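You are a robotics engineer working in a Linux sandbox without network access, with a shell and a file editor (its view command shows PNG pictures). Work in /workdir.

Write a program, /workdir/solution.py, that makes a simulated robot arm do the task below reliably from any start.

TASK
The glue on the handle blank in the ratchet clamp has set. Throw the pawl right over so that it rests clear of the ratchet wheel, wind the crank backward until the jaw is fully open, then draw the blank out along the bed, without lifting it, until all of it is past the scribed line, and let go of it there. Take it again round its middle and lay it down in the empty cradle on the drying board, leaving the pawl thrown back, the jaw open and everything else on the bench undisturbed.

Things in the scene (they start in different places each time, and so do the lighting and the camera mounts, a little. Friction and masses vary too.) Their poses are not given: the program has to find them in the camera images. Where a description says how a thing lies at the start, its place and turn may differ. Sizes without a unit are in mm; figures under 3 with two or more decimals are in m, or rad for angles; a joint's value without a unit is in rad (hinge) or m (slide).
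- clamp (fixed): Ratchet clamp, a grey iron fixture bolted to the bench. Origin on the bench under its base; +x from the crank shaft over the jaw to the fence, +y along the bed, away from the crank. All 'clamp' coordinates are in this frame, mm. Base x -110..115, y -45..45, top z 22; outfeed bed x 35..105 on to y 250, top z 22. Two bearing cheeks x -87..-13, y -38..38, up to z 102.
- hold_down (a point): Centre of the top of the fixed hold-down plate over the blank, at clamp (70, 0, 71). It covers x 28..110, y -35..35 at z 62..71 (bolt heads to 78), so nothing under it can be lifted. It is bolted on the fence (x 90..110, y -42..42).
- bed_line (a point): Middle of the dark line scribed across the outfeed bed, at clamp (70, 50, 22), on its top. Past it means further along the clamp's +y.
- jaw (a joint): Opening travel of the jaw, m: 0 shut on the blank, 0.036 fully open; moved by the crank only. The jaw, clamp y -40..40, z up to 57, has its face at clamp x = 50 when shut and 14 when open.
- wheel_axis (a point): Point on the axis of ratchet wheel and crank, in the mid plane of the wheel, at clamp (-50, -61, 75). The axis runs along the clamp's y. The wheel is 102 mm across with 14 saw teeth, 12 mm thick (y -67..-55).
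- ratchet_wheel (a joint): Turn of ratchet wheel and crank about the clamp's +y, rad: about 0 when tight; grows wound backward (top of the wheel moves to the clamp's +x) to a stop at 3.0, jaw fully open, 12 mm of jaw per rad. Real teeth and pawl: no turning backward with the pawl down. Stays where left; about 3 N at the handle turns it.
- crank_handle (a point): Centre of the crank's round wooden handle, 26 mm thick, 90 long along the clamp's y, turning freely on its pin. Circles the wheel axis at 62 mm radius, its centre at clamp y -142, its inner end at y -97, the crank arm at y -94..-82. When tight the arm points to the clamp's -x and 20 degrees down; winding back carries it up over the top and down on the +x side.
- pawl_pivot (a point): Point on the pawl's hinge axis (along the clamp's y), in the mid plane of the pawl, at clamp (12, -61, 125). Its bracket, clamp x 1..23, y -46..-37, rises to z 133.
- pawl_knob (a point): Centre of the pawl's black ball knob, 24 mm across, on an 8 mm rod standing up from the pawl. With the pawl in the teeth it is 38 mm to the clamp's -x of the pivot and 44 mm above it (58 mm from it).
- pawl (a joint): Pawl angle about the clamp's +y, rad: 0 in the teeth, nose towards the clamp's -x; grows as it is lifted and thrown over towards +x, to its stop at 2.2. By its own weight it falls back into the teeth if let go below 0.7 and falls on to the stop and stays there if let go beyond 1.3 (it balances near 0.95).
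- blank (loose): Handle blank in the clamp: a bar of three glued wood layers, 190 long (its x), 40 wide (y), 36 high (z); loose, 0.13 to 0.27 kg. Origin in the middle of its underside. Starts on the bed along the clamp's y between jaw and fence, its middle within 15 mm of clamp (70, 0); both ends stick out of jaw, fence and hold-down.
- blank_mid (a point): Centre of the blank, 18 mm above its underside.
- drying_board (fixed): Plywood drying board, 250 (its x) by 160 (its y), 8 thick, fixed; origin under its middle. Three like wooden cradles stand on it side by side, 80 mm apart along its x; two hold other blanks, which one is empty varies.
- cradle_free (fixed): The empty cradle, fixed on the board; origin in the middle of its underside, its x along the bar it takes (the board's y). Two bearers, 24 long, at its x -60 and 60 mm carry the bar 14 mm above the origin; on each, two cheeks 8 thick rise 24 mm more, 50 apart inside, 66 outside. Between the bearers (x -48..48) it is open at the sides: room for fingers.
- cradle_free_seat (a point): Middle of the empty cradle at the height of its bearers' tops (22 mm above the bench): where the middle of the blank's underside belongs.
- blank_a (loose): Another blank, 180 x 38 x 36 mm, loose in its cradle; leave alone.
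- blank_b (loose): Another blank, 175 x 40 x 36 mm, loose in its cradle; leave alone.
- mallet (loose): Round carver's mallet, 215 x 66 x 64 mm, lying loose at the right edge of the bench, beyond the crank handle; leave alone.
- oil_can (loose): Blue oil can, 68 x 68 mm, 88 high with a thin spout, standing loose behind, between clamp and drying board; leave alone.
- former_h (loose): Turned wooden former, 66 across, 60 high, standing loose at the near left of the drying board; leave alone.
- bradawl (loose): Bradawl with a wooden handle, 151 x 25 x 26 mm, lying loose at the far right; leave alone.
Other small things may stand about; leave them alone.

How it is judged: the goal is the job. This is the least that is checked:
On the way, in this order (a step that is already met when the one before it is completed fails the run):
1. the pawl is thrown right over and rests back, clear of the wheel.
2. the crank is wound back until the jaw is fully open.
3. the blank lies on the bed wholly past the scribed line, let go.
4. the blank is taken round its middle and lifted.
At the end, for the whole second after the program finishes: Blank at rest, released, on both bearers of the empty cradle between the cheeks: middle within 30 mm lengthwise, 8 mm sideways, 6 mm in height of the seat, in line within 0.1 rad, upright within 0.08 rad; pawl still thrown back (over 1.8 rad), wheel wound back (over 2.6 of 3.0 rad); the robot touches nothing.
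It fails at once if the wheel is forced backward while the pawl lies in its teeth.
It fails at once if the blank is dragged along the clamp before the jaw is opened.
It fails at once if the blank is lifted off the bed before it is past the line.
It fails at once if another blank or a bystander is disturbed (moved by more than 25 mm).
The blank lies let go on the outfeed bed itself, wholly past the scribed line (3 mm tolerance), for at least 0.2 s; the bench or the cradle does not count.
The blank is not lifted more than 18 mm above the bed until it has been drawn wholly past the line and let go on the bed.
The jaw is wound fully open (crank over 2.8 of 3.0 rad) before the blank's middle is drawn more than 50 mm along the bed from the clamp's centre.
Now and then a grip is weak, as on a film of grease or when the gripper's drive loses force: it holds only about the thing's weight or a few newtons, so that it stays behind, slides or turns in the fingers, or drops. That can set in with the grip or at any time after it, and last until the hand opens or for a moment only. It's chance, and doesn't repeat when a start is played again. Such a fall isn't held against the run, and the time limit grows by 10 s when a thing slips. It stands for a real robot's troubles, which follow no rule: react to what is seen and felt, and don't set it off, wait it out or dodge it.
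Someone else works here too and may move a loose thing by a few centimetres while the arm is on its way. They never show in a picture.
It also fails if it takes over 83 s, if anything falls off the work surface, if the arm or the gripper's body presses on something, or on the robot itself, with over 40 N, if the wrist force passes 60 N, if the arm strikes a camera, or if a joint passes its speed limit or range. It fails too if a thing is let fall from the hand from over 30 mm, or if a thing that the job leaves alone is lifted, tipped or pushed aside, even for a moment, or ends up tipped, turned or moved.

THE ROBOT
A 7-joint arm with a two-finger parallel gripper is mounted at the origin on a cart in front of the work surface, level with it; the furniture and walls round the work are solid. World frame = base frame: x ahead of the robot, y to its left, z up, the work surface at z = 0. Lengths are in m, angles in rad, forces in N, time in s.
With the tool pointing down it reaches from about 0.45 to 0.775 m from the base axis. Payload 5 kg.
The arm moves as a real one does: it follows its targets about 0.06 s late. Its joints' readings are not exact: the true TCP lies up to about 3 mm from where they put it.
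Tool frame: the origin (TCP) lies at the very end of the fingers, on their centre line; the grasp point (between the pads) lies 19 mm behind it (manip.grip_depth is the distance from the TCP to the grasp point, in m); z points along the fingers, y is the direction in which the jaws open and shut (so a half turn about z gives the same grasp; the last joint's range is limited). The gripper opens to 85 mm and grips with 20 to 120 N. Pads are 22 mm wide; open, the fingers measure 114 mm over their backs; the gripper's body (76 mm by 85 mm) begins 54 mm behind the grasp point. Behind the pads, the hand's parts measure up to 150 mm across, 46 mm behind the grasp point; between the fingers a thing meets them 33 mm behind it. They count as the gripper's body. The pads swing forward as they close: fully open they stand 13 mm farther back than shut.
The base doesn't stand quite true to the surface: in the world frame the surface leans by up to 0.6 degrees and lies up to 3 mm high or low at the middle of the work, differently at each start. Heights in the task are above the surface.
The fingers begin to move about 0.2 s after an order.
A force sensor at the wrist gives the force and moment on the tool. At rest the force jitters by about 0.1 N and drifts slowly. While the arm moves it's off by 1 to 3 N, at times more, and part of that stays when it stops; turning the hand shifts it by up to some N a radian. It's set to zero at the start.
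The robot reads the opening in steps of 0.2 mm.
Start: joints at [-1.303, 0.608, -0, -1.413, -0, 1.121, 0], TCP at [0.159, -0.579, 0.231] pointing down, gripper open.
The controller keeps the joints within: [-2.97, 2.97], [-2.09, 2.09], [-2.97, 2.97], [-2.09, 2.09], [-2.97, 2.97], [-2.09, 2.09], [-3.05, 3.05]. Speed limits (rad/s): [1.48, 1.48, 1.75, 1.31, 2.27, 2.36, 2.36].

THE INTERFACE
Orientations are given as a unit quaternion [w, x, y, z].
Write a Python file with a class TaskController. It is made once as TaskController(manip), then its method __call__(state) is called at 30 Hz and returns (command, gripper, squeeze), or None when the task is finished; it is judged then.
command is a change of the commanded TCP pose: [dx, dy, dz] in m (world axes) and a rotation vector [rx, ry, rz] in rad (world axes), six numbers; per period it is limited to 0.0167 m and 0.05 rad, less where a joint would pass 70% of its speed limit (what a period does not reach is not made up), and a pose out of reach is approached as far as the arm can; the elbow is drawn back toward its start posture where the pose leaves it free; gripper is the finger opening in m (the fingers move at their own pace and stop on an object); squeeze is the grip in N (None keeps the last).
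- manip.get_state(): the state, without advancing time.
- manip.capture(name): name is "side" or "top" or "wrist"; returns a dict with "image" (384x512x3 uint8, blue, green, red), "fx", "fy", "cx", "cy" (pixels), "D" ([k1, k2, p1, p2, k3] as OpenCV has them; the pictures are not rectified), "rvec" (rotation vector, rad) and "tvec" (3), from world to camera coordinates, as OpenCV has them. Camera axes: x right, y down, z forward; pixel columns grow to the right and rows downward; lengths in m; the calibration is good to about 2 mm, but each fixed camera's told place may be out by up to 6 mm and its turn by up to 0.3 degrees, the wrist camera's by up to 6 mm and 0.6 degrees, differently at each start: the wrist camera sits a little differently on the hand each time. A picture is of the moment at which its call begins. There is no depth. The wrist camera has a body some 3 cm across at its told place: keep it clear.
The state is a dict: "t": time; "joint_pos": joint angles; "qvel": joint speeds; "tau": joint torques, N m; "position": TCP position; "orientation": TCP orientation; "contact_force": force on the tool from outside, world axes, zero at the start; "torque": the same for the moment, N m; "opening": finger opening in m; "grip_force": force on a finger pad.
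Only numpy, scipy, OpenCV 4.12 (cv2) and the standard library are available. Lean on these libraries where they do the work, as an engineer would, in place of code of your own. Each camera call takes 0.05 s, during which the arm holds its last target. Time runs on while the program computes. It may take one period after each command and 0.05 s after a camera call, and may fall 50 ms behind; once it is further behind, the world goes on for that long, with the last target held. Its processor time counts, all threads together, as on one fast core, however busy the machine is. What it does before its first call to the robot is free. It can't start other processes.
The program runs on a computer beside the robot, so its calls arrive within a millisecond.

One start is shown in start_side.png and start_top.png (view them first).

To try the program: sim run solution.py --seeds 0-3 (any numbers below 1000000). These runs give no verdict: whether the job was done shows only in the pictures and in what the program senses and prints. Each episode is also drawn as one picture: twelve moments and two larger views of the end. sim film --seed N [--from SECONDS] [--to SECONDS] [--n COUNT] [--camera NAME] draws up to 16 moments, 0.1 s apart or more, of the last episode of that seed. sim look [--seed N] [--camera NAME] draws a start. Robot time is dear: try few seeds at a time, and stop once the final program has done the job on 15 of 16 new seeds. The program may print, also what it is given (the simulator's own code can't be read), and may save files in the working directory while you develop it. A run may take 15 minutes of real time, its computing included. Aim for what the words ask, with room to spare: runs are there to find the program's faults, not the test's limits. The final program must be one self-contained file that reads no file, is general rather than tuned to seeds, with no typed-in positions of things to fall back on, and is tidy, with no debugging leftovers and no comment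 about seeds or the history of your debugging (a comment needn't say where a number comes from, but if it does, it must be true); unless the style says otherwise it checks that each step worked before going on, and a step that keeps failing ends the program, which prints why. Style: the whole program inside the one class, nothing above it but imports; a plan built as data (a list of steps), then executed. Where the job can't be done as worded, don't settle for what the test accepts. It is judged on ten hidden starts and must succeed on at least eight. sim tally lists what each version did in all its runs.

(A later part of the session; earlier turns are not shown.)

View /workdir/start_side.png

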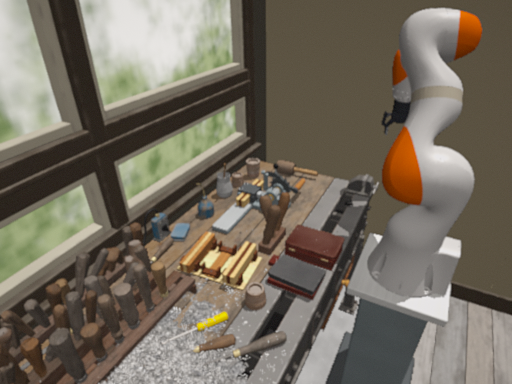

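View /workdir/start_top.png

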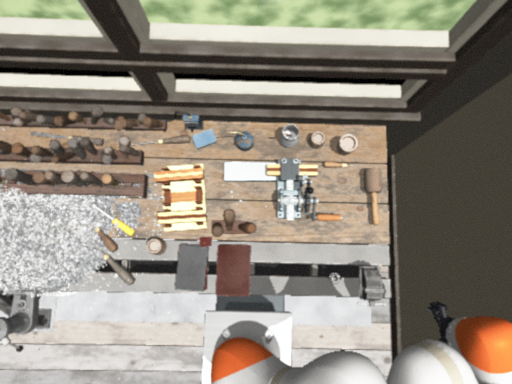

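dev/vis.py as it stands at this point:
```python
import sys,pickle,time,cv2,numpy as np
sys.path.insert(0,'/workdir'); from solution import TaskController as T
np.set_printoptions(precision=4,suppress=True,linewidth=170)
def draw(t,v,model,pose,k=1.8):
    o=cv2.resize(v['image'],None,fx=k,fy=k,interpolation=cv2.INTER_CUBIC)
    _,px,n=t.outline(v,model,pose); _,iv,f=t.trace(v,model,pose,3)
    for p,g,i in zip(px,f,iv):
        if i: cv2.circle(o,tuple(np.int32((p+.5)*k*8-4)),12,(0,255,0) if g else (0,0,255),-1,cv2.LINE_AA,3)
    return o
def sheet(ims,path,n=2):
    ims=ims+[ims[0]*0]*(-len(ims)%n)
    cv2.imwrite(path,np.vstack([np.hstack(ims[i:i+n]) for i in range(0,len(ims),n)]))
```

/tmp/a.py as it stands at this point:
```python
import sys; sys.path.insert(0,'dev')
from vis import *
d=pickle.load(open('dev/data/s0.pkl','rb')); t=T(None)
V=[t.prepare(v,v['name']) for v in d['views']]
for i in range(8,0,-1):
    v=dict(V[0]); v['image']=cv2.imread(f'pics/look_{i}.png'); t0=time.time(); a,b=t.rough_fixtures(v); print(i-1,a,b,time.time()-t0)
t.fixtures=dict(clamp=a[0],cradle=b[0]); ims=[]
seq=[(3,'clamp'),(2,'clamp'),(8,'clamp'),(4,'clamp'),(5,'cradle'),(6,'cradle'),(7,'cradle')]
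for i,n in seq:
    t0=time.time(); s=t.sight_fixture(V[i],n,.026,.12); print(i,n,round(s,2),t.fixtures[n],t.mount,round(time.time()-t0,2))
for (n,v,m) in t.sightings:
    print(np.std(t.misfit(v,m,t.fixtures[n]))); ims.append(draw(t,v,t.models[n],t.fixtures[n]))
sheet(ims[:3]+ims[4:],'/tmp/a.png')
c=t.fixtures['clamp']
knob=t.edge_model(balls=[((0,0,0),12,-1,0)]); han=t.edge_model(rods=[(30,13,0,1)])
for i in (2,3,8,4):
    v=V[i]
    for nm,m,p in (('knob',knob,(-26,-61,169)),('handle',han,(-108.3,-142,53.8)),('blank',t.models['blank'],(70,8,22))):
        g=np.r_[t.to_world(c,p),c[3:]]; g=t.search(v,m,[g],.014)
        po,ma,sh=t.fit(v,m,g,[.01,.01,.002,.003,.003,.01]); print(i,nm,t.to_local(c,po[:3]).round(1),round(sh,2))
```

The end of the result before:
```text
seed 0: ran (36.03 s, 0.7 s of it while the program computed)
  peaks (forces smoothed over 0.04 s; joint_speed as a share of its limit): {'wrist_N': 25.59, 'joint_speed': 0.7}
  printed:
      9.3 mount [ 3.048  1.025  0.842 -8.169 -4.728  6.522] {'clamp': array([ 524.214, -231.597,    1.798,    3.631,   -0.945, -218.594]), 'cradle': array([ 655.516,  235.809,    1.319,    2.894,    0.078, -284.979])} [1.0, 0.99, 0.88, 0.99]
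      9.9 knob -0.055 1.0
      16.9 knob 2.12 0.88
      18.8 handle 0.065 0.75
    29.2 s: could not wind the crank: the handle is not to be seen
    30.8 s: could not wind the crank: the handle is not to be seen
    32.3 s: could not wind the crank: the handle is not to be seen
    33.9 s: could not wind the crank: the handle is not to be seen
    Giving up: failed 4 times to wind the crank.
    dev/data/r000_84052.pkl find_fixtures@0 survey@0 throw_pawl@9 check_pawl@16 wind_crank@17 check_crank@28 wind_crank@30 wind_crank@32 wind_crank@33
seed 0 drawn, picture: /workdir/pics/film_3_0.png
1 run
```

```bash
cd /workdir; cat > dev/show.py <<'E'
import sys,glob; sys.path.insert(0,'/workdir/dev')
from vis import *
def load(k): return pickle.load(open(glob.glob(f'/workdir/dev/data/r{int(k):03d}_*')[0],'rb'))
if __name__=='__main__':
    d=load(sys.argv[1]); t=T(None); ims=[]; t0,t1=map(float,sys.argv[3:5])
    if sys.argv[2]=='p':
        for p in d['pics']:
            if not t0<=p['st']['t']<=t1: continue
            v=t.prepare(p,p['name']); k=1.2
            if p['fits']:
                n,pose,sh,t.mount=p['fits'][-1]; o=draw(t,v,t.models[n],pose,k)
            else: o=cv2.resize(p['image'],None,fx=k,fy=k)
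            cv2.putText(o,f"{p['st']['t']:.1f} {p['phase']}",(5,20),0,.6,(0,255,255),2); ims.append(o)
        sheet(ims,'/tmp/a.png',3)
    else:
        c=d['fixtures']['clamp']; Ri=t.turn(c).inv()
        for l in d['log'][::int(sys.argv[5])]:
            if t0<=l['t']<=t1: print(f"{l['t']:.2f}",t.to_local(c,l['position']).round(1),(Ri.apply(l['goal']-l['position'])*1e3).round(1),Ri.apply(l['contact_force']-l['zero']).round(1),Ri.apply(l['torque']).round(2),round(l['opening']*1e3,1),round(l['grip_force'],1))
E
python3 dev/show.py 0 p 0 31; python3 dev/show.py 0 l 11 29 4
```

View /tmp/a.png

View /workdir/pics/film_3_0.png

```text
11.10 [-28.3 -61.  196.9] [-0.1 -0.  -5.4] [-0.  -0.6  0.6] [-0.02  0.03  0.01] 60.0 0.0
11.23 [-28.3 -61.  188.2] [-0.  -0.  -6.1] [-0.5  0.3 -0.1] [-0.03  0.05  0.  ] 60.0 0.0
11.37 [-28.4 -61.  178.7] [-0.  -0.  -6.1] [-0.3 -0.4 -0.2] [-0.03  0.04  0.01] 60.0 0.0
11.50 [-28.4 -60.9 169.2] [ 0.  -0.1 -6.1] [-0.1 -0.2 -1.1] [-0.03  0.05  0.01] 60.0 0.0
11.63 [-28.4 -60.9 160. ] [ 0.  -0.1 -4.1] [-0.2 -0.4 -0. ] [-0.03  0.05  0.01] 60.0 0.0
11.77 [-28.5 -60.9 155. ] [ 0.1 -0.1 -0.2] [-0.1 -0.3 -0.8] [-0.02  0.04 -0.01] 60.0 0.0
11.90 [-28.4 -60.9 154.8] [ 0.  -0.1  0. ] [ 0.2 -0.  -0.3] [-0.02  0.03  0.02] 60.0 0.0
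12.03 [-28.4 -60.9 154.9] [ 0.  -0.1 -0. ] [-0. -0. -0.] [-0.03  0.03  0.01] 60.0 0.0
12.17 [-28.4 -61.  154.9] [ 0. -0. -0.] [-0.1  0.  -0. ] [-0.02  0.04 -0.  ] 60.0 0.0
12.30 [-28.4 -61.  154.9] [ 0. -0. -0.] [-0.1  0.1 -0.2] [-0.02  0.03  0.01] 41.8 0.0
12.43 [-28.3 -61.2 154.9] [-0.  -0.  -0.1] [ -2.6 -19.9   8. ] [-3.6   0.51 -0.07] 22.3 24.3
12.57 [-28.4 -61.7 155. ] [-0.   0.3 -0.1] [-1.  -4.   3.4] [-0.94  0.24 -0.02] 22.3 23.7
12.70 [-28.3 -61.7 155.1] [1.1 0.3 0.9] [-2.2 -3.9 -0.1] [-0.9   0.49 -0.03] 22.3 23.4
12.83 [-26.5 -61.7 156.7] [4.3 0.1 3. ] [ -5.7  -5.5 -18.3] [-1.21  1.14  0.  ] 22.3 22.2
12.97 [-21.1 -61.8 160.2] [4.9 0.1 2.9] [-2.4 -0.8  7.9] [-0.14  0.97 -0.02] 22.3 23.8
13.10 [-14.2 -61.7 164.2] [4.3 0.  2. ] [-0.4 -0.9 -5.7] [-0.27  0.18  0.01] 22.3 23.1
13.23 [ -7.8 -61.7 166.8] [ 4.5 -0.   1.5] [-0.4 -1.4 -7.4] [-0.31  0.18  0.01] 22.3 22.9
13.37 [ -1.1 -61.7 168.5] [4.7 0.  1. ] [-1.4 -1.2 -6.5] [-0.3   0.39  0.01] 22.3 22.9
13.50 [  5.7 -61.7 169.5] [ 4.8 -0.   0.5] [-2.4 -1.  -6. ] [-0.25  0.5   0.02] 22.3 22.9
13.63 [ 12.6 -61.6 169.7] [ 4.8 -0.  -0. ] [-2.9 -1.3 -5.6] [-0.24  0.64  0.01] 22.3 22.9
13.77 [ 19.5 -61.6 169.1] [ 4.8 -0.  -0.5] [-3.1 -1.  -4.1] [-0.2   0.71  0.  ] 22.3 22.9
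13.90 [ 26.3 -61.6 167.6] [ 4.7 -0.  -1.1] [-4.  -0.9 -3.9] [-0.15  0.81  0.01] 22.3 22.9
14.03 [ 32.9 -61.6 165.5] [ 4.5 -0.  -1.6] [-4.1 -0.4 -3.4] [-0.12  0.86  0.02] 22.3 22.9
14.17 [ 39.2 -61.6 162.5] [ 4.3 -0.  -2. ] [-3.9 -0.1 -2.5] [-0.09  0.88  0.  ] 22.3 22.9
14.30 [ 45.1 -61.6 158.8] [ 4.  -0.1 -2.5] [-4.2  0.  -2.2] [-0.06  0.95  0.02] 22.3 22.9
14.43 [ 50.5 -61.6 154.5] [ 3.6 -0.1 -2.9] [-4.  -0.  -2.2] [-0.02  0.91  0.  ] 22.3 22.9
14.57 [ 55.4 -61.6 149.5] [ 3.2 -0.1 -3.3] [-4.1 -0.3 -1. ] [-0.01  0.94  0.02] 22.3 23.0
14.70 [ 59.6 -61.6 144. ] [ 2.6 -0.1 -3.4] [-3.8  0.3 -1. ] [0.02 0.91 0.01] 22.3 23.0
14.83 [ 62.7 -61.6 139.1] [ 1.  -0.1 -0.9] [-3.1 -0.1 -0.9] [-0.03  0.75  0.02] 22.3 23.0
14.97 [ 63.3 -61.6 138. ] [ 0.4 -0.1  0.2] [-3.7  0.1 -0.3] [0.03 0.87 0.02] 22.3 23.0
15.10 [ 63.3 -61.6 138. ] [ 0.4 -0.1  0.1] [-3.9  0.3 -0.4] [0.04 0.91 0.01] 22.3 23.0
15.23 [ 63.6 -61.6 138.2] [ 0.  -0.1 -0. ] [-0.2 -0.3  0.2] [-0.02  0.05  0.  ] 40.5 0.0
15.37 [ 63.6 -61.6 138.2] [ 0.  -0.1  0.5] [-0.3 -0.1 -0. ] [-0.04  0.04  0.01] 54.9 0.0
15.50 [ 63.5 -61.5 140.7] [ 0.2 -0.1  9.6] [-0.2 -0.3 -2. ] [-0.03  0.06  0.01] 54.9 0.0
15.63 [ 63.4 -61.4 159.8] [ 0.3 -0.1 19.7] [ 0.2 -0.3 -1.6] [-0.03  0.05  0.01] 54.9 0.0
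15.77 [ 63.9 -61.5 188. ] [-0.2  0.   8.5] [0.1 0.  2.8] [-0.02  0.05  0.02] 54.9 0.0
15.90 [ 63.9 -61.5 198.1] [-0.2  0.   0.1] [-0.2  0.2  0.9] [-0.03  0.06  0.01] 54.9 0.0
16.03 [ 63.7 -61.4 198.2] [-0.1 -0.  -0. ] [-0.3  0.2 -0.1] [-0.03  0.04  0.  ] 54.9 0.0
16.17 [ 62.8 -61.1 198.8] [-4.2  1.4  4.3] [ 0.8 -0.4 -1.3] [-0.05 -0.02  0.01] 54.9 0.0
16.30 [ 52.7 -57.7 208.3] [-14.2   4.7  14.2] [ 2.1 -1.3 -2.4] [-0.06 -0.06  0.01] 63.1 0.0
16.43 [ 28.9 -49.7 231.7] [-15.7   5.2  15.4] [-1.2 -1.5  0.4] [-0.01  0.06  0.01] 81.3 0.0
16.57 [  7.4 -42.4 253.2] [-6.3  2.1  5.7] [-2.7  0.7  2.2] [0.02 0.16 0.01] 85.0 0.0
16.70 [  0.4 -40.1 260.1] [-0.4  0.1 -0.1] [-1.3  0.3  0.6] [-0.01  0.09  0.  ] 85.0 0.0
16.83 [ -0.  -39.9 260.1] [ 0.  -0.1 -0.1] [-0.2  0.  -0.3] [-0.03  0.05  0.01] 85.0 0.0
17.02 [  0. -40. 260.] [ 0.3 -0.9 -0.2] [-0.3  0.2 -0. ] [-0.02  0.05  0.02] 85.0 0.0
17.15 [  1.  -42.4 259.5] [ 1.7 -4.5 -0.9] [-0.8  1.2  0.6] [0.02 0.06 0.02] 85.0 0.0
17.28 [  4.1 -50.3 258. ] [ 2.6 -6.7 -1.4] [-0.6  0.6  0.1] [-0.    0.05  0.02] 85.0 0.0
17.42 [  8.1 -60.7 256. ] [ 2.6 -6.8 -1.3] [-0.5  0.4 -1. ] [-0.01  0.04  0.02] 85.0 0.0
17.55 [ 12.2 -71.2 253.9] [ 2.6 -6.8 -1.3] [-0.1  1.3 -1. ] [-0.01  0.04  0.01] 85.0 0.0
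17.68 [ 16.3 -81.6 251.8] [ 2.6 -6.8 -1.3] [-0.7  1.1  0.1] [-0.    0.03  0.01] 85.0 0.0
17.82 [ 20.4 -92.1 249.8] [ 2.6 -6.8 -1.3] [0.8 0.4 0. ] [0.01 0.02 0.01] 85.0 0.0
17.95 [  24.6 -102.5  247.7] [ 2.6 -6.8 -1.3] [0.2 2.  0.8] [ 0.01  0.02 -0.  ] 85.0 0.0
18.08 [  28.6 -113.   245.7] [ 2.6 -6.7 -1.3] [ 1.   1.3 -0.1] [ 0.01  0.   -0.  ] 85.0 0.0
18.22 [  32.8 -123.5  243.6] [ 2.6 -6.7 -1.3] [ 0.6 -0.5 -0.1] [-0.01  0.01  0.  ] 85.0 0.0
18.35 [  36.7 -133.7  241.6] [ 2.  -5.1 -1. ] [1.8 0.4 0.6] [-0.02 -0.01 -0.01] 85.0 0.0
18.48 [  39.4 -140.5  240.2] [ 0.6 -1.4 -0.2] [ 1.8 -0.4 -0.5] [-0.05 -0.04 -0.01] 85.0 0.0
18.62 [  40. -142.  240.] [ 0. -0.  0.] [1.4 0.6 0.1] [-0.01 -0.02  0.01] 85.0 0.0
18.75 [  40. -142.  240.] [-0.1 -0.  -0. ] [ 1.4  0.7 -0. ] [ 0.   -0.01  0.  ] 85.0 0.0
18.93 [  38.9 -141.9  239.6] [-5.7 -0.1 -1.9] [3.2 0.9 0.1] [-0.  -0.1  0. ] 85.0 0.0
19.07 [  25.9 -141.9  235.2] [-19.1  -0.1  -6.3] [3.3 0.2 0.6] [ 0.01 -0.16  0.  ] 77.2 0.0
19.20 [  -4.3 -142.   225.2] [-25.8   0.   -8.6] [1.2 0.4 0.9] [ 0.01 -0.03  0.01] 60.4 0.0
19.33 [ -38.5 -142.   213.7] [-28.9   0.   -9.6] [ 1.5 -0.2 -1. ] [-0.01 -0.02  0.  ] 60.0 0.0
19.47 [ -74.4 -142.   201.8] [-23.7   0.   -7.9] [-0.8  0.2 -0.8] [-0.    0.06 -0.  ] 60.0 0.0
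19.60 [ -98.8 -142.   193.7] [-10.3   0.   -3.5] [-0.9  0.9 -1.4] [-0.    0.13 -0.01] 60.0 0.0
19.73 [-104.1 -142.1  191.9] [-5.4  0.1 -1.9] [1.  0.6 0.1] [-0.01  0.    0.  ] 60.0 0.0
19.87 [-104.1 -142.   191.8] [-0.2 -0.  -0.1] [1.6 0.4 0.2] [ 0.   -0.03 -0.01] 60.0 0.0
20.00 [-104.9 -142.   191.5] [-1.9 -0.  -0.6] [2.  0.7 0.3] [ 0.   -0.04  0.01] 60.0 0.0
20.13 [-107.9 -142.   190.5] [-1.4 -0.  -0.4] [1.5 0.5 0. ] [-0.   -0.01  0.  ] 60.0 0.0
20.27 [-109.5 -142.   190. ] [-0. -0.  0.] [ 1.4  0.5 -0.1] [-0.01 -0.01 -0.01] 60.0 0.0
20.40 [-109.5 -142.   190. ] [-0.  -0.  -0.5] [1.5 0.5 0.1] [-0.01 -0.02  0.01] 60.0 0.0
20.53 [-109.4 -142.1  187.2] [ -0.2   0.1 -10. ] [1.6 0.4 2.7] [-0.01 -0.03 -0.  ] 60.0 0.0
20.67 [-109.2 -142.2  166.9] [ -0.4   0.2 -24. ] [1.8 0.6 2. ] [-0.   -0.01  0.  ] 60.0 0.0
20.80 [-109.4 -142.1  128.5] [ -0.2   0.1 -23.4] [ 1.2 -0.2 -0.7] [-0.01 -0.01 -0.01] 60.0 0.0
20.93 [-109.7 -141.9   96.2] [ 0.1 -0.1 -8.9] [ 1.2  0.  -3.5] [-0.01 -0.02 -0.  ] 60.0 0.0
21.07 [-109.8 -141.8   85.8] [ 0.2 -0.2 -0.2] [ 1.6  0.5 -1. ] [-0.   -0.01 -0.01] 60.0 0.0
21.20 [-109.6 -142.    85.5] [ 0.  -0.   0.1] [1.4 0.6 0.3] [ 0.01 -0.02  0.01] 60.0 0.0
21.33 [-109.5 -142.    85.6] [-0.  -0.  -0.3] [ 0.1 -0.   0.1] [ 0.01 -0.02 -0.  ] 60.0 0.0
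21.47 [-109.4 -142.    84.1] [-0.1  0.  -4.4] [-0.1 -0.2  0.9] [-0.01 -0.01  0.  ] 60.0 0.0
21.60 [-109.5 -142.    76.4] [-0.1  0.  -6.1] [ 0.1  0.2 -0. ] [-0.   -0.02  0.01] 60.0 0.0
21.73 [-109.5 -142.    66.8] [-0.  -0.  -6.1] [ 0.1  0.3 -0.1] [ 0.   -0.02  0.  ] 60.0 0.0
21.87 [-109.5 -142.    57.3] [-0.  -0.  -6.1] [ 0.2 -0.   0.5] [-0.01 -0.02 -0.  ] 60.0 0.0
22.00 [-109.5 -142.    47.9] [-0.  -0.  -5.1] [-0.3  0.2  0. ] [ 0.   -0.02  0.  ] 60.0 0.0
22.13 [-109.6 -141.9   41.3] [ 0.1 -0.1 -0.7] [ 0.  -0.1 -1.2] [-0.01 -0.02  0.  ] 60.0 0.0
22.27 [-109.6 -142.    40.6] [-0.  -0.   0.1] [ 0.   0.  -0.2] [-0.01 -0.02  0.01] 60.0 0.0
22.40 [-109.5 -142.    40.6] [-0. -0.  0.] [-0.  -0.1 -0. ] [ 0.01 -0.01  0.01] 60.0 0.0
22.53 [-109.5 -142.    40.6] [-0. -0.  0.] [ 0. -0. -0.] [ 0.   -0.02  0.01] 60.0 0.0
22.67 [-109.5 -142.    40.6] [-0. -0.  0.] [-0.1 -0.2 -0. ] [-0.01 -0.01 -0.  ] 46.7 0.0
22.80 [-109.5 -142.    40.6] [-0. -0.  0.] [ 0.  -0.  -0.1] [ 0.   -0.01 -0.01] 26.7 0.0
22.93 [-109.6 -142.    40.6] [ 0. -0. -0.] [-1.4  0.2  2.2] [ 0.04  0.25 -0.11] 24.4 40.4
23.07 [-109.6 -142.    40.7] [-0.2 -0.   0.7] [-1.  -0.1  0.8] [ 0.01  0.16 -0.11] 24.4 40.4
23.20 [-110.2 -142.    42.8] [-0.8 -0.   4.2] [ 0.  -0.8 -4.9] [-0.17 -0.15 -0.11] 24.4 39.9
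23.33 [-111.6 -142.    49.5] [-0.4 -0.   4.9] [-0.3 -0.5 -4.3] [-0.12  0.04 -0.1 ] 24.4 39.9
23.47 [-112.2 -142.    56.9] [ 0.3 -0.   4.9] [-1.  -1.2 -4.3] [-0.13  0.17 -0.1 ] 24.4 39.9
23.60 [-111.9 -142.    64.4] [ 0.9 -0.   4.9] [-1.1 -0.9 -4.2] [-0.15  0.28 -0.1 ] 24.4 39.9
23.73 [-110.7 -141.9   71.7] [ 1.4 -0.1  4.8] [-1.8 -0.4 -3.9] [-0.03  0.32 -0.09] 24.4 39.9
23.87 [-108.6 -141.9   78.8] [ 2.  -0.1  4.6] [-2.4 -0.3 -3.7] [-0.04  0.44 -0.1 ] 24.4 39.9
24.00 [-105.7 -141.9   85.7] [ 2.6 -0.1  4.4] [-3.2 -0.6 -3.3] [-0.05  0.6  -0.1 ] 24.4 39.9
24.13 [-102.  -141.9   92.1] [ 3.1 -0.1  4.1] [-3.8 -0.2 -2.4] [-0.03  0.73 -0.08] 24.4 40.0
24.27 [ -97.6 -141.9   98.1] [ 3.6 -0.1  3.7] [-4.2 -0.2 -1.3] [-0.03  0.91 -0.08] 24.4 40.1
24.40 [ -92.5 -141.9  103.5] [ 4.1 -0.1  3.3] [-5.6 -0.2 -0. ] [-0.01  1.06 -0.09] 24.4 40.3
24.53 [ -86.7 -141.9  108.2] [ 4.4 -0.1  2.8] [-5.7 -0.2  1.5] [ 0.06  1.11 -0.08] 24.4 40.4
24.67 [ -80.4 -141.9  112.3] [ 4.6 -0.1  2.3] [-5.8  0.5  1.8] [ 0.09  1.03 -0.08] 24.4 40.4
24.80 [ -73.6 -141.9  115.6] [ 4.8 -0.1  1.7] [-5.3  0.5  2.4] [ 0.13  0.95 -0.09] 24.4 40.5
24.93 [ -66.5 -142.   118. ] [ 4.9 -0.   1.1] [-4.5  1.   2.8] [ 0.18  0.86 -0.09] 24.4 40.5
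25.07 [ -59.2 -141.9  119.6] [ 5.  -0.1  0.5] [-3.6  1.   3. ] [ 0.21  0.74 -0.09] 24.4 40.5
25.20 [ -51.7 -141.9  120.2] [ 4.9 -0.1 -0.1] [-3.2  0.9  3.7] [ 0.24  0.62 -0.08] 24.4 40.5
25.33 [ -44.2 -141.9  120. ] [ 4.9 -0.1 -0.7] [-3.1  0.9  3.4] [ 0.27  0.52 -0.09] 24.4 40.5
25.47 [ -36.8 -141.9  118.9] [ 4.7 -0.1 -1.2] [-2.   1.5  3.4] [ 0.3   0.41 -0.09] 24.4 40.5
25.60 [ -29.6 -141.9  116.8] [ 4.5 -0.1 -1.8] [-1.2  1.   3. ] [ 0.32  0.3  -0.09] 24.4 40.5
25.73 [ -22.7 -141.9  114. ] [ 4.2 -0.1 -2.3] [-2.1  1.7  3.6] [ 0.34  0.22 -0.08] 24.4 40.5
25.87 [ -16.2 -141.9  110.3] [ 3.9 -0.1 -2.8] [-0.8  1.5  2.9] [ 0.37  0.18 -0.1 ] 24.4 40.5
26.00 [ -10.2 -141.9  105.8] [ 3.5 -0.1 -3.3] [-0.9  1.6  3. ] [ 0.38  0.11 -0.09] 24.4 40.5
26.13 [  -4.8 -141.9  100.8] [ 2.1 -0.1 -2.5] [0.5 1.1 2.2] [ 0.29 -0.03 -0.08] 24.4 40.5
26.27 [  -2.3 -141.9   97.9] [ 0.  -0.1 -0.2] [0.5 1.1 2.1] [ 0.27 -0.11 -0.09] 24.4 40.5
26.40 [  -2.1 -141.9   97.7] [ 0.4 -0.1 -0.6] [-0.6  0.8  2.2] [ 0.24  0.07 -0.1 ] 24.4 40.5
26.53 [  -1.2 -141.9   96.6] [ 0.7 -0.1 -1.1] [-0.5  1.4  2.1] [ 0.3   0.06 -0.1 ] 24.4 40.5
26.67 [   0.  -141.9   95. ] [ 0.7 -0.1 -1.1] [-0.3  1.9  2.3] [ 0.38  0.01 -0.08] 24.4 40.5
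26.80 [   1.2 -141.9   93.3] [ 0.6 -0.1 -1.1] [-0.2  1.5  2.3] [ 0.38 -0.02 -0.09] 24.4 40.5
26.93 [   2.4 -141.9   91.6] [ 0.6 -0.1 -1.2] [-0.1  1.8  2.1] [ 0.39 -0.02 -0.09] 24.4 40.5
27.07 [   3.4 -141.9   89.8] [ 0.6 -0.1 -1.2] [0.3 1.9 2. ] [ 0.4  -0.02 -0.1 ] 24.4 40.5
27.20 [   4.5 -141.8   88. ] [ 0.5 -0.2 -1.2] [-0.2  1.7  2.2] [ 0.42 -0.02 -0.09] 24.4 40.5
27.33 [   5.  -141.9   86.8] [ 0.2 -0.1 -0.5] [-10.1   4.5  24.9] [ 0.93  2.05 -0.08] 24.4 42.8
27.47 [   5.  -141.9   86.9] [ 0.2 -0.1 -0.5] [-10.1   3.9  22.8] [ 0.8   2.04 -0.08] 24.4 42.6
27.60 [   5.3 -142.    86.4] [-0. -0. -0.] [ 0.  -0.   0.1] [ 0.   -0.01  0.  ] 42.6 0.0
27.73 [   5.2 -142.    86.4] [-0.  -0.   1.6] [-0.1 -0.  -0.4] [-0.01 -0.02 -0.  ] 54.9 0.0
27.87 [   5.  -141.9   91.6] [ 0.2 -0.1 13.4] [-0.2 -0.7 -2.9] [ 0.   -0.01  0.  ] 54.9 0.0
28.00 [   5.1 -141.8  115.5] [ 0.2 -0.  18.6] [ 0.3  0.1 -0.2] [-0.   -0.01  0.  ] 54.9 0.0
28.13 [   5.6 -141.9  140.6] [-0.3  0.1  5.2] [0.1 0.5 2.8] [-0.   -0.02 -0.01] 54.9 0.0
28.27 [   5.5 -141.8  146.5] [-0.2  0.  -0.2] [-0.2 -0.2  0.1] [-0.   -0.01 -0.  ] 54.9 0.0
28.40 [   5.3 -141.8  146.4] [ 0.1 -0.   0.5] [-0.  -0.2 -0.3] [-0.01 -0.01  0.  ] 54.9 0.0
28.53 [   6.1 -141.7  148.8] [ 3.4 -0.1  9. ] [-1.  -0.6 -2.3] [-0.01  0.03 -0.01] 54.9 0.0
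28.67 [  12.8 -141.8  166.9] [ 8.2 -0.1 21.6] [-0.7 -0.3 -2.1] [0.01 0.04 0.01] 67.9 0.0
28.80 [  25.8 -141.9  201.5] [ 7.7 -0.  21. ] [ 0.3 -0.8  1.4] [-0.01 -0.02  0.  ] 84.5 0.0
28.93 [  36.7 -142.   230.6] [2.7 0.  7.9] [1.4 0.2 2.9] [-0.01 -0.07 -0.  ] 85.0 0.0
```

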